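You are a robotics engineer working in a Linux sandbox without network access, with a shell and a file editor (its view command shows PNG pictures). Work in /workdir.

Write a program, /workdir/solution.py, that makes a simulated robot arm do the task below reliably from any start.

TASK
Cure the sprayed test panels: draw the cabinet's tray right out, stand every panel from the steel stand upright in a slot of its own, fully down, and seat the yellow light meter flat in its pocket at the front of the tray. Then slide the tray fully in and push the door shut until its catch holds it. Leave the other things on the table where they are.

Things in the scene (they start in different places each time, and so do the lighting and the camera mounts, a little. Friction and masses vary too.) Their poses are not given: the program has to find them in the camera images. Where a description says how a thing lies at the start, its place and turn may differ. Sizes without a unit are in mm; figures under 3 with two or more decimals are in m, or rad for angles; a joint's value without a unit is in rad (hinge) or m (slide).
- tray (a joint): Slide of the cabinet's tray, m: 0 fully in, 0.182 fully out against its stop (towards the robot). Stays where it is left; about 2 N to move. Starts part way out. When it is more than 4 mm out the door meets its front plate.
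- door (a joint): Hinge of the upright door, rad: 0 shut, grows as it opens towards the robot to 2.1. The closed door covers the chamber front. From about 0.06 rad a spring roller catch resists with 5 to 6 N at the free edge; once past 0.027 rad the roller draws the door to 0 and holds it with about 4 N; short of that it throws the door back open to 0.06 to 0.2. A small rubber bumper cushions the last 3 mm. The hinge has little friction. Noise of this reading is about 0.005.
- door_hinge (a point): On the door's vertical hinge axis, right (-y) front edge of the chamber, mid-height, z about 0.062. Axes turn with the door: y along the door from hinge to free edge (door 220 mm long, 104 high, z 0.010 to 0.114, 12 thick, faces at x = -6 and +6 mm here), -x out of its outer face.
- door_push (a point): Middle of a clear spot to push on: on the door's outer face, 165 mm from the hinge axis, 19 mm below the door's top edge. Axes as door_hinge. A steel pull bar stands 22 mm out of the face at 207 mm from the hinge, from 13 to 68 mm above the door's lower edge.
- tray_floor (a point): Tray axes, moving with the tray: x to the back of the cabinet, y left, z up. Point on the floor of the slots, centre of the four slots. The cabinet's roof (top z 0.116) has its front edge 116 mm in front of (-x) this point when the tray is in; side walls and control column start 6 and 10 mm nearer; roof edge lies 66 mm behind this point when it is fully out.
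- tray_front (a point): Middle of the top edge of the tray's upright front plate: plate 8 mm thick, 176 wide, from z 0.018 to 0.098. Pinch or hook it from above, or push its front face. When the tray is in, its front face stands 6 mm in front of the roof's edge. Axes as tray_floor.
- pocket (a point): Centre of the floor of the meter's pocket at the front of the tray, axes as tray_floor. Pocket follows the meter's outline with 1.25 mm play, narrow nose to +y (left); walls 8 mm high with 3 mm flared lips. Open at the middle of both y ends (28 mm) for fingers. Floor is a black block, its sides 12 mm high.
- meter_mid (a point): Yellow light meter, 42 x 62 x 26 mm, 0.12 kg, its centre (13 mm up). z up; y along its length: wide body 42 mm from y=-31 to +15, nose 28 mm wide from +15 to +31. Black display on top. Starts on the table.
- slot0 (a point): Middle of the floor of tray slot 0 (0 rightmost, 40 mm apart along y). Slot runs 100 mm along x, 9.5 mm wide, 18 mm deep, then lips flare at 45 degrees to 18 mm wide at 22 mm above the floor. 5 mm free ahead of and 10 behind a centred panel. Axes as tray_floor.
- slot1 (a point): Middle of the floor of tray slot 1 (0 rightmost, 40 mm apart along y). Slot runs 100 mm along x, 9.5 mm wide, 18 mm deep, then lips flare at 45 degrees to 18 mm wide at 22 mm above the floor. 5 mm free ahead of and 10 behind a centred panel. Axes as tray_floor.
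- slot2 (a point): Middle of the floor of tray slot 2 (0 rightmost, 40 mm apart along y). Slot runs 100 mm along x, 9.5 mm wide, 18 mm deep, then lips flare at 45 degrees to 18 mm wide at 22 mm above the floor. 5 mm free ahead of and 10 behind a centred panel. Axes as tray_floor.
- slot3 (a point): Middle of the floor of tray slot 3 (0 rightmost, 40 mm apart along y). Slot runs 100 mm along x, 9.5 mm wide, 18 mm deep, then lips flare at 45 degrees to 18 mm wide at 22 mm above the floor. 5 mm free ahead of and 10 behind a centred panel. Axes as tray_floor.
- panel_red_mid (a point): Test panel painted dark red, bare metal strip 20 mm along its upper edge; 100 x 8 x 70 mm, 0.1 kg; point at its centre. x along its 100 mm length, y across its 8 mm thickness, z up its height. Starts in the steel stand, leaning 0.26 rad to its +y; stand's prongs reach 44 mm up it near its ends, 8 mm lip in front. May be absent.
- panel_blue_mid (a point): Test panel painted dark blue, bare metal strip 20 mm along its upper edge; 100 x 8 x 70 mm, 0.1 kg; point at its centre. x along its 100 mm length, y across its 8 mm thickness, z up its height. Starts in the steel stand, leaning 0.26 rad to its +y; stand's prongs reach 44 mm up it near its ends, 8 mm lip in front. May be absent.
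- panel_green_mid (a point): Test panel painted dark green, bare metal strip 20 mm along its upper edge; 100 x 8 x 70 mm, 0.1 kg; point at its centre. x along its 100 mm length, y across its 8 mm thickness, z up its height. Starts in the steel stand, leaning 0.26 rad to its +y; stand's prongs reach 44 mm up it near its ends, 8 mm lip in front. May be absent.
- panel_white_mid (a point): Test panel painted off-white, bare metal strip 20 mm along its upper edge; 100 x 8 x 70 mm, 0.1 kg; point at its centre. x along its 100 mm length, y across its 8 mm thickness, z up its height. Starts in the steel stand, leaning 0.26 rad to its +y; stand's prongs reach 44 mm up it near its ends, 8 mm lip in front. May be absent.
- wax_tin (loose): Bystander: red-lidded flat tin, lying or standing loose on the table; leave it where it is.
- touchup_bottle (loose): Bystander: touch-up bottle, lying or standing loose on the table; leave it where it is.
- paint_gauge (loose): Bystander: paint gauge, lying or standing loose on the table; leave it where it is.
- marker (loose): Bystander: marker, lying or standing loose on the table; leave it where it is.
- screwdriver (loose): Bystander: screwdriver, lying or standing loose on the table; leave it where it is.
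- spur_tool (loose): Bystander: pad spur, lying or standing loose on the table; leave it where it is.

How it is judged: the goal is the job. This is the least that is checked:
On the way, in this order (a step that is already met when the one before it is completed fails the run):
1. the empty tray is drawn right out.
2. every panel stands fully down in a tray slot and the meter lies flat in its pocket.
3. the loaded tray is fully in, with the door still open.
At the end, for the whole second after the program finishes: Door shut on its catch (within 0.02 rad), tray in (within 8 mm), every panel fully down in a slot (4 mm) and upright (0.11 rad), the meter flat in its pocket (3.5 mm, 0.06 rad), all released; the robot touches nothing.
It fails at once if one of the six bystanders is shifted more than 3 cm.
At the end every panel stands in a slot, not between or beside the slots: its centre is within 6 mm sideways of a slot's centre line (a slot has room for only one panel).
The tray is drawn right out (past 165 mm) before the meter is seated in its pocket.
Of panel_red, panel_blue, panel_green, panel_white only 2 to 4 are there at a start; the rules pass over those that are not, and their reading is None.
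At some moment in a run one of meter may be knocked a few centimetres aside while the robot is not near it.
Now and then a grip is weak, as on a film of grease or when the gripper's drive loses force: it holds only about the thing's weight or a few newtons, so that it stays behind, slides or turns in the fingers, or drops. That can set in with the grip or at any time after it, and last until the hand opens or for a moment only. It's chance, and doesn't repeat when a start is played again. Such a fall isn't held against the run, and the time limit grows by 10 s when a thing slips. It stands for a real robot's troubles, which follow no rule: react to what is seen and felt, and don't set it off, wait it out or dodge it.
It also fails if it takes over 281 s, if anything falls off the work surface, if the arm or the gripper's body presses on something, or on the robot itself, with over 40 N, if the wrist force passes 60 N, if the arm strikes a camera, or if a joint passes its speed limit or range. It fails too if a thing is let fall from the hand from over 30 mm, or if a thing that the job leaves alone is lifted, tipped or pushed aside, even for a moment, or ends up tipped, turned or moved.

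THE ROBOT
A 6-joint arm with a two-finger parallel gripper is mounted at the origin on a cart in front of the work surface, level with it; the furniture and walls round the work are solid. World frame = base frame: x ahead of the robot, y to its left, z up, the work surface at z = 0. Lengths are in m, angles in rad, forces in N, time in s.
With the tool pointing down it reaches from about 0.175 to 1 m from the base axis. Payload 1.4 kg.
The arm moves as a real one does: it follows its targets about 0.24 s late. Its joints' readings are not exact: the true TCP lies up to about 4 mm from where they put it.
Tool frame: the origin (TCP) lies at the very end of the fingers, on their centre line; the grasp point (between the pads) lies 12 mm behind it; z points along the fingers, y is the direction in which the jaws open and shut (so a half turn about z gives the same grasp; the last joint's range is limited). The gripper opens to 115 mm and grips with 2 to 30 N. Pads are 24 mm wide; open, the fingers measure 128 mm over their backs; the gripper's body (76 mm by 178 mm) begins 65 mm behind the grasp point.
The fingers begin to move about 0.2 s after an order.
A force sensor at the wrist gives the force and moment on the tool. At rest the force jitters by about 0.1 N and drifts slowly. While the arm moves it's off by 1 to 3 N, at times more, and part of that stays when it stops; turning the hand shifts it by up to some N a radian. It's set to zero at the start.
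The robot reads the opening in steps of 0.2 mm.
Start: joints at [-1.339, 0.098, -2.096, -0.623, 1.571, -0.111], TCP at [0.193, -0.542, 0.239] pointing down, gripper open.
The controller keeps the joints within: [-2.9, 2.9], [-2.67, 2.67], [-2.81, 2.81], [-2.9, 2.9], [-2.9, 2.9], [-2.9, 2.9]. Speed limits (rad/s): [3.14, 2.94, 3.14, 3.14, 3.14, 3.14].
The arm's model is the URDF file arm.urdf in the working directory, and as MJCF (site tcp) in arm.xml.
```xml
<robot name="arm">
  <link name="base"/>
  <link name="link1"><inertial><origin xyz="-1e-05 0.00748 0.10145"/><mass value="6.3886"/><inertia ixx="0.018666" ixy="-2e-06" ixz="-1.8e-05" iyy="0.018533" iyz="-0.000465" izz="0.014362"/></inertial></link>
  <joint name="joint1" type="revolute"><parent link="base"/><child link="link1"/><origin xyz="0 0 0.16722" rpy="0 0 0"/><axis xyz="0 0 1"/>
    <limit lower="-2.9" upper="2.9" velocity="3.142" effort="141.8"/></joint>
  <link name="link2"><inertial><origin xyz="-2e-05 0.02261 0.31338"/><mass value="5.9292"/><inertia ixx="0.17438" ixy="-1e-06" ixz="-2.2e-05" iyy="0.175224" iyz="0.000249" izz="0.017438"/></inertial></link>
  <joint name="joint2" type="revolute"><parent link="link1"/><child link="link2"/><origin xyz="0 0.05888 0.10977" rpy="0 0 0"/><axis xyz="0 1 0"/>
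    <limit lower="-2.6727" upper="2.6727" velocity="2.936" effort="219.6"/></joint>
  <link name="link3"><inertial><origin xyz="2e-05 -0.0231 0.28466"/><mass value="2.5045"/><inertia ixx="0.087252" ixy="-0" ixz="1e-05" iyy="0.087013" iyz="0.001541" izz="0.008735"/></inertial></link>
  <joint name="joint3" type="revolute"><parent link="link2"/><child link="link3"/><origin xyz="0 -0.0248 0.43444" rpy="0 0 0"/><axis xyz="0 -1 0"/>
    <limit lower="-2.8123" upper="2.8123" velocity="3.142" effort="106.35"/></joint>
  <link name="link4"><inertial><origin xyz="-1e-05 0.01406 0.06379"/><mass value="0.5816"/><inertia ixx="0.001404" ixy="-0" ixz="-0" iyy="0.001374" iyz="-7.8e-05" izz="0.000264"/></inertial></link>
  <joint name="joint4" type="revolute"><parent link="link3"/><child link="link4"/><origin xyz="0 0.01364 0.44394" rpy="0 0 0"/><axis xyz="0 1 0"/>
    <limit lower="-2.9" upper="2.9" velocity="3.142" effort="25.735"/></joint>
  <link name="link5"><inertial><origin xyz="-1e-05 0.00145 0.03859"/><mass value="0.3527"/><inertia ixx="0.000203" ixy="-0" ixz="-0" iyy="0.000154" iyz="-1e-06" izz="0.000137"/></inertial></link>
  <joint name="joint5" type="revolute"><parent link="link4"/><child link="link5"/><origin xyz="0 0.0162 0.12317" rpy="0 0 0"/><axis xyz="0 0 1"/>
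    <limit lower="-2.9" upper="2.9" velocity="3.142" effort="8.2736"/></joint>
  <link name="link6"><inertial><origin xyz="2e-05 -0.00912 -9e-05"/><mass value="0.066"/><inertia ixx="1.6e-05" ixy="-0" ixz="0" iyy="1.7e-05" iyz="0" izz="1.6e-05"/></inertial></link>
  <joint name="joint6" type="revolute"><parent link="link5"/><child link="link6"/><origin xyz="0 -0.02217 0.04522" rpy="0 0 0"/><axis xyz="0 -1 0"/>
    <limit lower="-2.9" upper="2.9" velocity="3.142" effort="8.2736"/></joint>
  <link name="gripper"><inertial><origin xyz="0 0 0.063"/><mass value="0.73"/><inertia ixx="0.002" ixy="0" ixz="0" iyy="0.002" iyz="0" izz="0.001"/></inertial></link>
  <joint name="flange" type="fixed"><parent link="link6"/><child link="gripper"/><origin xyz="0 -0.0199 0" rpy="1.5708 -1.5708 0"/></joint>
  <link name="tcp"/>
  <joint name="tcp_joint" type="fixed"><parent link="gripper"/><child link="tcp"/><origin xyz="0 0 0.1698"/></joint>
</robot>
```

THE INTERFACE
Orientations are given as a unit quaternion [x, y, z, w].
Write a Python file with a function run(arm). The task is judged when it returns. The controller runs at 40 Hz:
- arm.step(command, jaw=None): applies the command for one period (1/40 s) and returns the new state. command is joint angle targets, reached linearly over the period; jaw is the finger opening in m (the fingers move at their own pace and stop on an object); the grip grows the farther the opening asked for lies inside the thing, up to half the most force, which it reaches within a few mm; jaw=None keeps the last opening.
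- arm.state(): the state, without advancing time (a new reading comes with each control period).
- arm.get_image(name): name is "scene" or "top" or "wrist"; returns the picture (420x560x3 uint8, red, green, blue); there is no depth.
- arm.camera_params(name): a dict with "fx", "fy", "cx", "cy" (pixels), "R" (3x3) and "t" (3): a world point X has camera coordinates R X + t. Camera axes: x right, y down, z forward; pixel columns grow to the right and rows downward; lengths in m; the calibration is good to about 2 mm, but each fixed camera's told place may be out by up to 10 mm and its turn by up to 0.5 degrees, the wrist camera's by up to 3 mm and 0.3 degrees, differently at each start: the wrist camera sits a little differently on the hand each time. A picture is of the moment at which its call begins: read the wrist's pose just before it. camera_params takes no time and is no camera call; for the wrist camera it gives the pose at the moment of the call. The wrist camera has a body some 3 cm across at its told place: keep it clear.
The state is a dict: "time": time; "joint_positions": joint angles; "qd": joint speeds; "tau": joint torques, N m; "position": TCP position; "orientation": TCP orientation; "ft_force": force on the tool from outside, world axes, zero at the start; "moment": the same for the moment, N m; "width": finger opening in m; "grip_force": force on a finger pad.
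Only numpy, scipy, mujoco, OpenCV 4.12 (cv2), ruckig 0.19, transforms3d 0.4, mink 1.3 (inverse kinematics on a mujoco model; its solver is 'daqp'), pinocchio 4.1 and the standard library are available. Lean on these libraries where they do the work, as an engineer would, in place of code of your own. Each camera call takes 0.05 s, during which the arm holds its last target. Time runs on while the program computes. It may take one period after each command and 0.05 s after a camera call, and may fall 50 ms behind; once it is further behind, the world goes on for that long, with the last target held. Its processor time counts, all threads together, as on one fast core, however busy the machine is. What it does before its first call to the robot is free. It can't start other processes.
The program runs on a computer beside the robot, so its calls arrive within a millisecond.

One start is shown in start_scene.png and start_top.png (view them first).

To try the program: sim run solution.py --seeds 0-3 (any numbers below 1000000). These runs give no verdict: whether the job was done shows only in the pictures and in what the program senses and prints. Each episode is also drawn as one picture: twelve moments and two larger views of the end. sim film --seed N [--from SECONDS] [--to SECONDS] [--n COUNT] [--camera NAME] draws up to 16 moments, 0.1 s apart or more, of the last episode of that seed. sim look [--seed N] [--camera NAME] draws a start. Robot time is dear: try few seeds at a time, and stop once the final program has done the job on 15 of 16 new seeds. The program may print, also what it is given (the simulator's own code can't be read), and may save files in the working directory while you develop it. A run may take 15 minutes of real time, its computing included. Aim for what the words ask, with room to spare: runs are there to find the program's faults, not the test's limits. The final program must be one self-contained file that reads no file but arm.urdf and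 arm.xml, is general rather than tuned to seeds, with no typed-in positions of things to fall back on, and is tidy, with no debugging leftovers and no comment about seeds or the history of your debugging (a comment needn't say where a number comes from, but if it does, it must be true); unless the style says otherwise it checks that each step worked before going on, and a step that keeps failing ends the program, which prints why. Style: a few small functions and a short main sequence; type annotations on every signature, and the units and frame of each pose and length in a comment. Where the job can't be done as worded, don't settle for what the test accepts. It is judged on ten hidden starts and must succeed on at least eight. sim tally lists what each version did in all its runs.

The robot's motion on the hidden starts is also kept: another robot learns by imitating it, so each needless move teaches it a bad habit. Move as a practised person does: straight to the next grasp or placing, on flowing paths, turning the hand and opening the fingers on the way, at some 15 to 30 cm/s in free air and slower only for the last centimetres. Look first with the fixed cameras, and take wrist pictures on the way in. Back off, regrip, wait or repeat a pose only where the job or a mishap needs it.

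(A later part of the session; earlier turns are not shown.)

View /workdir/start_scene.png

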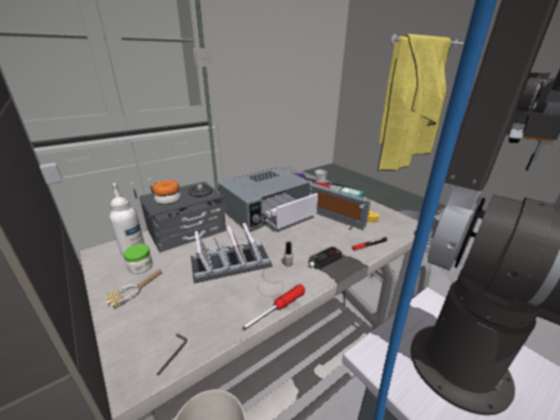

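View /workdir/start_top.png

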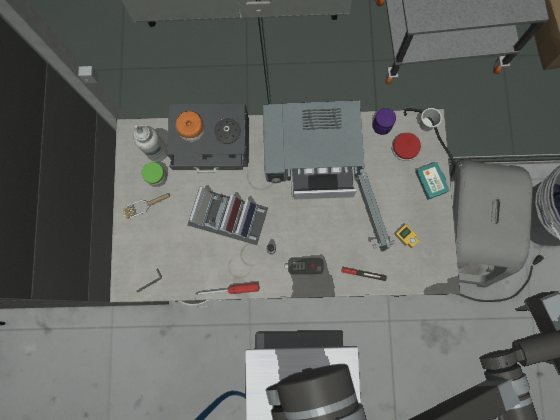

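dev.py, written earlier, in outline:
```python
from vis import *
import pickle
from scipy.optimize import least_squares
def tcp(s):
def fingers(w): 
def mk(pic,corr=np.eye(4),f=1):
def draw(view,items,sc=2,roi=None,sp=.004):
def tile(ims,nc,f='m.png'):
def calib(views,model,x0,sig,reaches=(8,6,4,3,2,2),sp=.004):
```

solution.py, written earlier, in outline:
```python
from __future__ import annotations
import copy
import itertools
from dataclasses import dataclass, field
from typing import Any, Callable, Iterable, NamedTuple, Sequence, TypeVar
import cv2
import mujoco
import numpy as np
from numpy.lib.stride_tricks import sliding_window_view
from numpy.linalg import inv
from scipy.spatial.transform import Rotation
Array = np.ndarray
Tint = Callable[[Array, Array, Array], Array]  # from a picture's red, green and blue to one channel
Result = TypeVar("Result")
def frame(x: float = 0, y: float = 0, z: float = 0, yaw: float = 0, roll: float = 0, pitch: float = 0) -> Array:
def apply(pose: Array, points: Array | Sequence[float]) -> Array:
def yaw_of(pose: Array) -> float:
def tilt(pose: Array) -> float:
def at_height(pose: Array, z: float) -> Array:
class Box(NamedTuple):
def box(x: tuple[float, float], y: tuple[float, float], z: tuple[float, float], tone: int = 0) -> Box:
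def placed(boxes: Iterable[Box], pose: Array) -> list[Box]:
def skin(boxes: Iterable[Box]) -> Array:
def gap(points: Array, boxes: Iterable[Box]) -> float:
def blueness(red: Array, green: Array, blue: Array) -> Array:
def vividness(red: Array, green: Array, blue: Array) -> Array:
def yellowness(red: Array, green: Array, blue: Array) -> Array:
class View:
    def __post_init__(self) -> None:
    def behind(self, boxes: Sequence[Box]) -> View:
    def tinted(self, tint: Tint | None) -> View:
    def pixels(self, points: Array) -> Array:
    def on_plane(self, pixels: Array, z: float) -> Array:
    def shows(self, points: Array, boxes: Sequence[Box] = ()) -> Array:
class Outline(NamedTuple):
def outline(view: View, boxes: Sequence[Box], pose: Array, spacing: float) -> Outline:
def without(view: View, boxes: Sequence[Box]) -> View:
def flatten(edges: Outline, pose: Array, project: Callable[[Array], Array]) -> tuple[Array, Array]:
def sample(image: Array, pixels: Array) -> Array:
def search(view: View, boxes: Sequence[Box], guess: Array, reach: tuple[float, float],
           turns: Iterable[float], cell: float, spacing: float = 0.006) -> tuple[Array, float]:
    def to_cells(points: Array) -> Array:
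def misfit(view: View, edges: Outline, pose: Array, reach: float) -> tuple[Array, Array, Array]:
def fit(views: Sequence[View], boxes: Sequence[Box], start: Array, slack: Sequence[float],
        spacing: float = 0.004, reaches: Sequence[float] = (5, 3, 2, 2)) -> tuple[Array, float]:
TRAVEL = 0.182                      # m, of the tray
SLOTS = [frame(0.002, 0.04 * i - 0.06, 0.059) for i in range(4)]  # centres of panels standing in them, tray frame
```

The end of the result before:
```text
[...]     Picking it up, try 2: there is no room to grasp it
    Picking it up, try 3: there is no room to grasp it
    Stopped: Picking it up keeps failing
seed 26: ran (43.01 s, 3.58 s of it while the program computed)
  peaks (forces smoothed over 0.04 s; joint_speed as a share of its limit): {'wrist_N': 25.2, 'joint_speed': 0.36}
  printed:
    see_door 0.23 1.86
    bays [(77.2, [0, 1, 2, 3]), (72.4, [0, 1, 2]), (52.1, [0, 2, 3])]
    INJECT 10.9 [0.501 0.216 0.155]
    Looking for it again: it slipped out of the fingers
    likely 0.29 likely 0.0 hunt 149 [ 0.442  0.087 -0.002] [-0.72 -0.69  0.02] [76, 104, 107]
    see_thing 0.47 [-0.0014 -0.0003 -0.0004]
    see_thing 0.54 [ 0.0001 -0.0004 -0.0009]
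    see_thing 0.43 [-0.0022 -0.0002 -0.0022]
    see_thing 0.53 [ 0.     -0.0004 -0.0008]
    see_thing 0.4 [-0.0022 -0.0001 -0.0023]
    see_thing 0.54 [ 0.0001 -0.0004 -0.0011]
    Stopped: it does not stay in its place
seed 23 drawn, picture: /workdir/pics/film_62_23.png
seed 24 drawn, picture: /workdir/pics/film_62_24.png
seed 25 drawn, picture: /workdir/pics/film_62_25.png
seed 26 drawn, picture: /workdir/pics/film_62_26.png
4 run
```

```bash
cd /workdir; cat sf.py; python - <<'P'
import pickle,cv2,numpy as np
from dev import tile
I=[]
for s,idx in ((25,(3,4,5,6)),(26,(3,4,6,7,8,9,10,11))):
    pics=pickle.load(open(f'd/r{s}.pkl','rb'))[0];print(len(pics))
    for i in idx:
        im=pics[i][2][...,::-1].copy();cv2.putText(im,f'{s}/{i}',(5,20),0,.6,(0,255,255),2);I.append(im)
tile(I,4)
P
```

View /workdir/m.png

```text
from dev import *
import sys
pics,log,fits=pickle.load(open(f'd/r{sys.argv[1]}.pkl','rb'))
idx=[int(a) for a in sys.argv[2].split(',')] if len(sys.argv)>2 else range(len(pics))
sc=float(sys.argv[3]) if len(sys.argv)>3 else .9
I=[]
for i in idx:
    F=[f for f in fits if f[0]==i];v=mk(pics[i]);items=[]
    for k,f in enumerate(F):
        d=np.linalg.inv(f[7])@f[8][0]
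        if f[1]=='fit' and f[2]!='hunt' or f[2] not in('see_meter','hunt','see_panels'): print(i,round(pics[i][3]['time'],1),f[1],f[2],'%.2f'%f[8][1],f[8][0][:3,3],round(yaw_of(f[8][0]),3),'d',(d[:3,3]*1e3).round(1),round(yaw_of(d),3))
        if f[2]=='hunt' and (f[1]!='fit' or f[8][1]<max(g[8][1] for g in F if g[1]=='fit')): continue
        if f[2]=='see_grip': continue
        if f[1]=='fit' or f[2] in('see_door','in_place'): v=View(pics[i][2],f[3],f[4],[Box(*b) for b in f[5]]);items.append(([Box(*b) for b in f[6]],f[8][0]))
    im=draw(v,items,sc);cv2.putText(im,f"{i} t={pics[i][3]['time']:.1f}",(5,20),0,.6,(0,255,255),2);I.append(im)
tile(I,int(sys.argv[4]) if len(sys.argv)>4 else 4)
7
13
```

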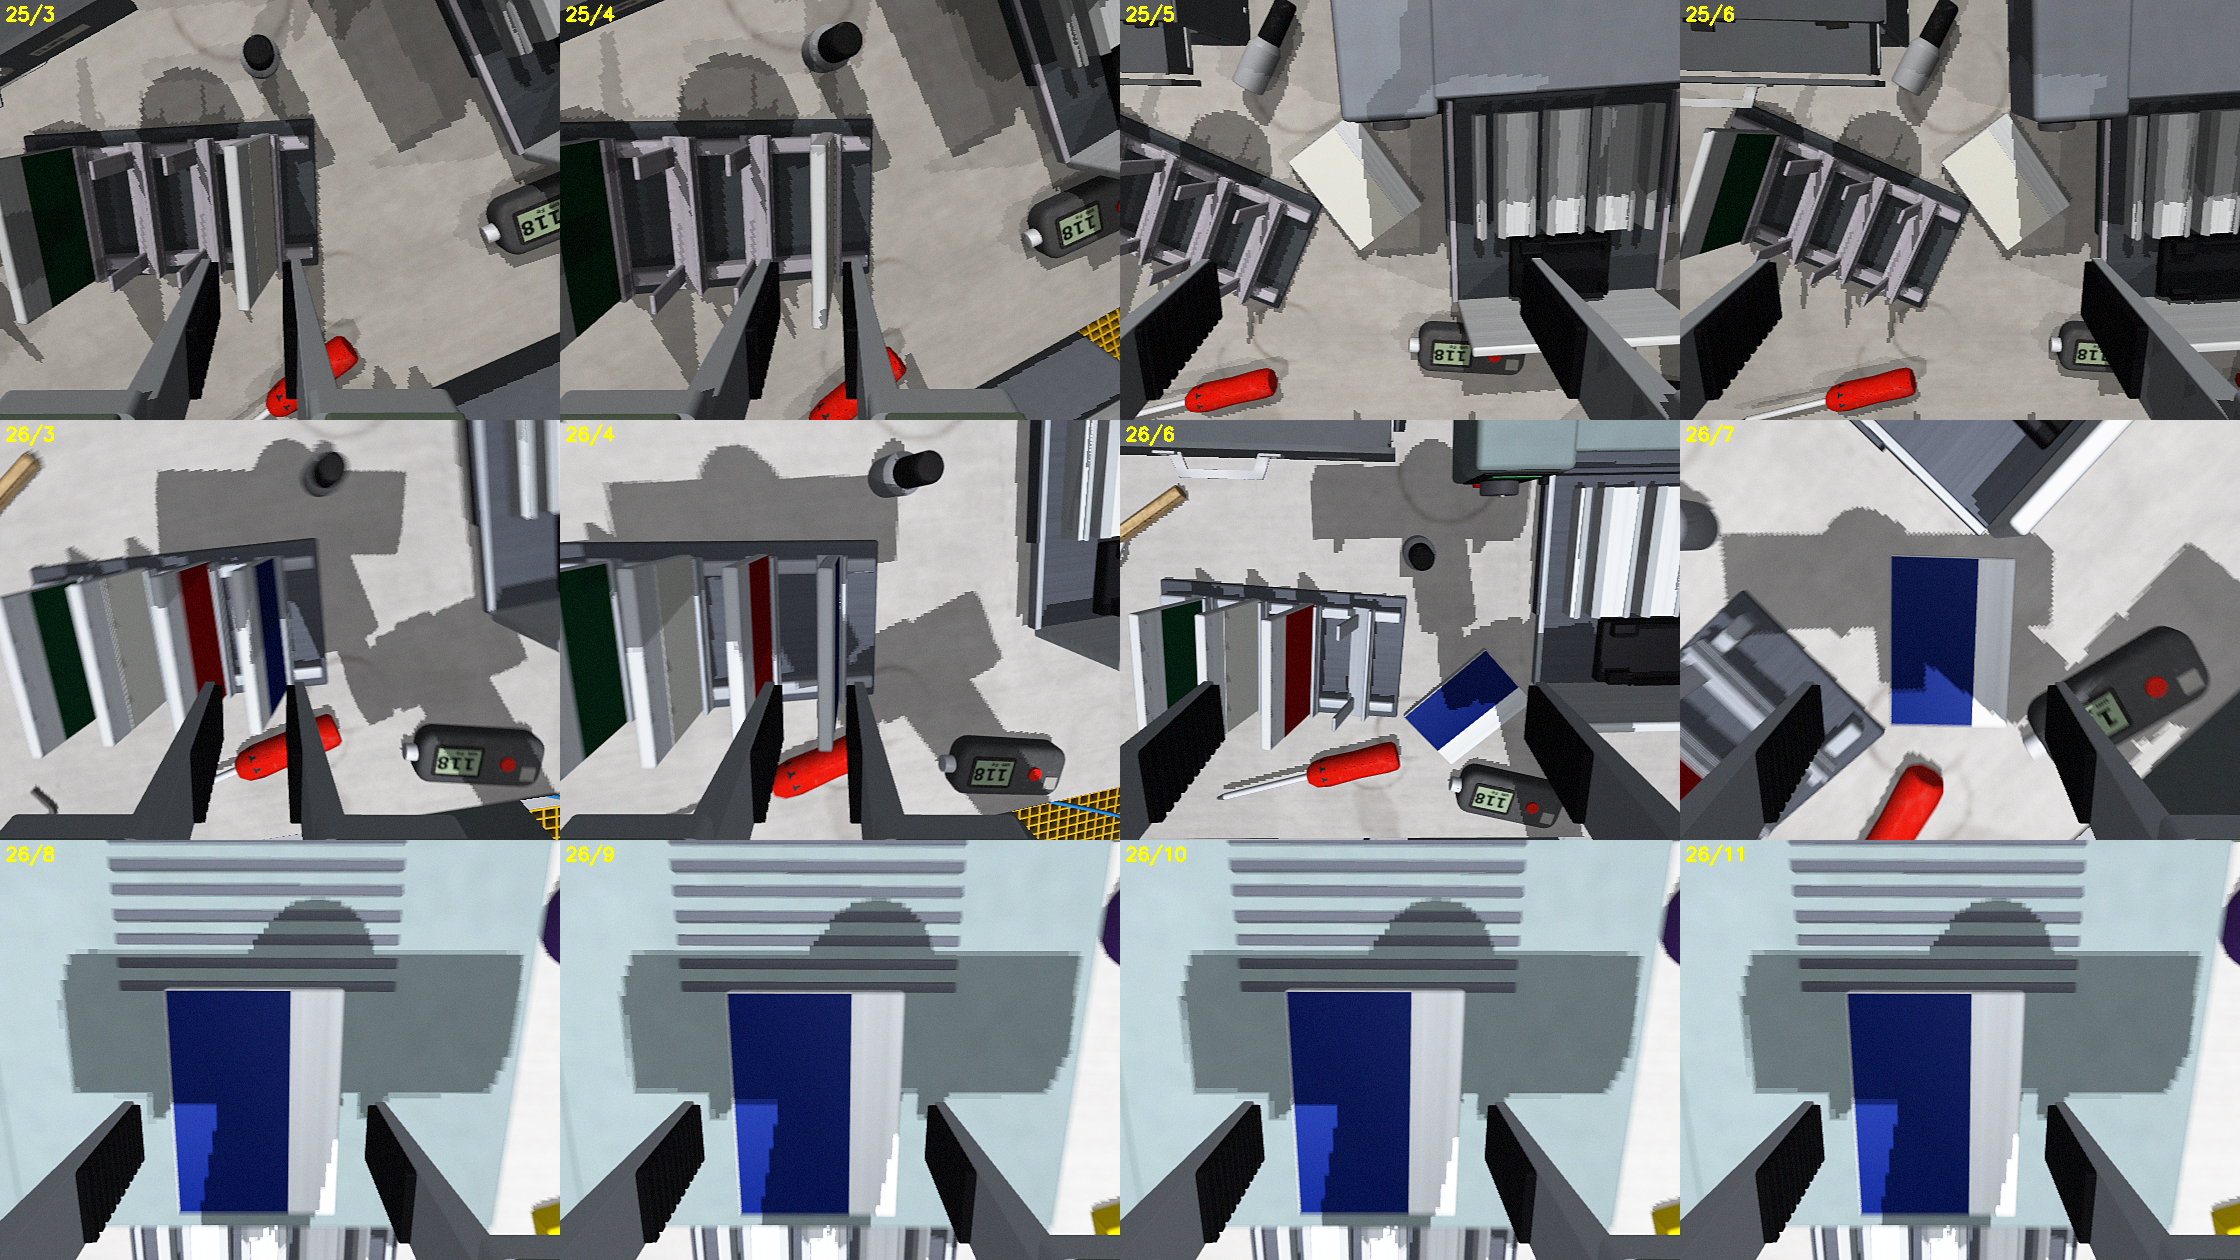

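```bash
cd /workdir; cat > ct.py <<'P'
from solution import *
import pickle,glob,sys,solution
from dev import tile
I=[]
for f in sorted(glob.glob('d/r*.pkl'),key=lambda s:int(s[3:-4])):
    pics,log,fits=pickle.load(open(f,'rb'))
    F=[x for x in fits if x[2]=='see_stand' and x[1]=='fit']
    if not F: print(f,'none',{x[2] for x in fits});continue
    i,_,_,l,po,sc,bx,a,r=F[0];v=View(pics[i][2],l,po,[Box(*b) for b in sc]);st=r[0];row=[];im=v.rgb[...,::-1].copy()
    for k,bay in enumerate(BAYS):
        pts=apply(st@bay,np.mgrid[-.028:.028:9j,-.004:-.004:1j,-.026:.004:6j].reshape(3,-1).T)
        pts=pts[v.shows(pts,panels([st@b for b in BAYS[:k]]))];px=v.pixels(pts)
        c=sample(v.rgb.astype(np.float32),px[None])[0]
        for u in px: cv2.circle(im,u.round().astype(int).tolist(),0,(255,0,255))
        row.append('%2d v%.2f w%+.2f L%3d|'%(len(px),np.median(vividness(*c.T)),np.median(np.log((c[:,0]+20)/(c[:,2]+20))),np.median(c[:,1])))
    print(f[3:-4].rjust(3),*row);im=im[90:350,:370].copy();cv2.putText(im,f[3:-4],(5,20),0,.6,(0,255,255),2);I.append(im)
tile(I,6)
P
python ct.py
```

View /workdir/m.png

```text
  0 54 v0.82 w-0.82 L  7| 54 v0.08 w-0.08 L 70| 54 v0.09 w-0.09 L 91| 36 v0.58 w-0.30 L 21|
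  1 54 v0.01 w+0.01 L134| 53 v0.48 w-0.22 L 26| 54 v0.10 w+0.10 L114| 36 v1.13 w+1.11 L  0|
  2 54 v0.45 w-0.19 L 16| 54 v0.03 w-0.03 L186| 54 v1.05 w+1.01 L  1| 36 v0.67 w-0.67 L  7|
  3 54 v1.20 w+1.14 L  2| 54 v0.63 w-0.33 L 25| 54 v0.05 w-0.03 L 87| 36 v0.05 w+0.04 L126|
  4 54 v0.77 w+0.71 L 11| 42 v0.36 w-0.19 L 22| 54 v0.74 w-0.74 L 11| 36 v0.04 w+0.04 L 99|
  5 54 v0.50 w-0.24 L 17| 54 v1.01 w+0.96 L  1| 54 v0.05 w-0.02 L 86| 36 v0.06 w-0.05 L 78|
  6 54 v0.45 w-0.16 L 15| 54 v0.04 w+0.01 L 74| 54 v0.09 w-0.07 L 57| 36 v0.77 w-0.77 L  4|
  7 54 v0.05 w+0.05 L 76| 54 v0.73 w-0.73 L  6| 54 v0.59 w-0.26 L 22| 36 v1.41 w+1.37 L  0|
  8 54 v0.03 w+0.02 L 92| 53 v1.17 w+1.11 L  1| 54 v0.52 w-0.22 L 19| 36 v0.03 w-0.02 L 72|
  9 54 v0.16 w-0.07 L 32| 54 v0.60 w+0.57 L 21| 54 v0.04 w+0.04 L 86| 36 v0.09 w-0.09 L 65|
 10 53 v0.04 w-0.04 L 76| 51 v0.49 w-0.20 L 16| 54 v0.09 w+0.09 L 80| 36 v0.91 w-0.91 L  7|
 11 54 v0.56 w-0.29 L 22| 50 v0.04 w-0.03 L181| 54 v1.22 w+1.19 L  1| 36 v0.10 w-0.09 L 79|
 12 54 v1.16 w+1.14 L  1| 50 v0.55 w-0.27 L 18| 54 v0.85 w-0.85 L  7| 27 v0.02 w-0.00 L122|
 13 54 v0.37 w-0.22 L 34| 51 v0.90 w+0.84 L 15| 54 v0.69 w-0.69 L 26| 36 v0.03 w+0.02 L150|
 14 54 v0.98 w+0.90 L 16| 54 v0.04 w+0.04 L 81| 54 v0.76 w-0.76 L 17| 36 v0.72 w-0.41 L 32|
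 15 54 v0.04 w-0.04 L 90| 54 v0.68 w+0.64 L 12| 54 v0.04 w+0.03 L 63| 36 v0.06 w-0.06 L 66|
 16 54 v0.43 w-0.42 L 22| 54 v0.04 w+0.04 L 98| 54 v0.45 w-0.22 L 25| 36 v0.09 w-0.09 L 69|
 17 54 v0.58 w-0.27 L 21| 54 v0.86 w-0.86 L  6| 54 v0.13 w+0.13 L101| 36 v1.34 w+1.31 L  0|
 18 54 v0.61 w-0.34 L 24| 53 v0.95 w-0.95 L 10| 54 v0.08 w+0.08 L119| 36 v0.06 w-0.06 L 83|
 19 54 v0.02 w-0.02 L105| 54 v0.68 w+0.63 L 18| 54 v0.70 w-0.70 L 17| 36 v0.09 w-0.09 L 88|
 20 54 v1.31 w+1.29 L 17| 53 v0.38 w-0.38 L 22| 54 v0.06 w-0.05 L 68| 36 v0.06 w-0.06 L 53|
 21 54 v1.57 w+1.49 L  0| 54 v0.50 w-0.27 L 18| 54 v0.72 w-0.72 L  6| 36 v0.05 w+0.05 L 69|
 22 54 v0.80 w-0.80 L  6| 54 v0.06 w-0.06 L 95| 54 v0.52 w-0.27 L 19| 36 v1.14 w+1.09 L  0|
 23 54 v0.12 w+0.12 L 94| 51 v0.05 w+0.01 L 90| 54 v1.45 w+1.38 L  2| 36 v0.07 w-0.05 L 85|
 24 54 v0.69 w-0.69 L  5| 53 v0.05 w-0.05 L151| 54 v0.45 w-0.17 L 16| 36 v0.13 w-0.13 L 69|
 25 54 v0.06 w+0.06 L 78| 53 v0.05 w-0.02 L129| 54 v0.06 w-0.03 L 75| 36 v0.44 w-0.19 L 17|
 26 54 v0.94 w-0.94 L  8| 52 v1.44 w+1.38 L  1| 54 v0.02 w+0.01 L123| 36 v0.73 w-0.36 L 28|
```

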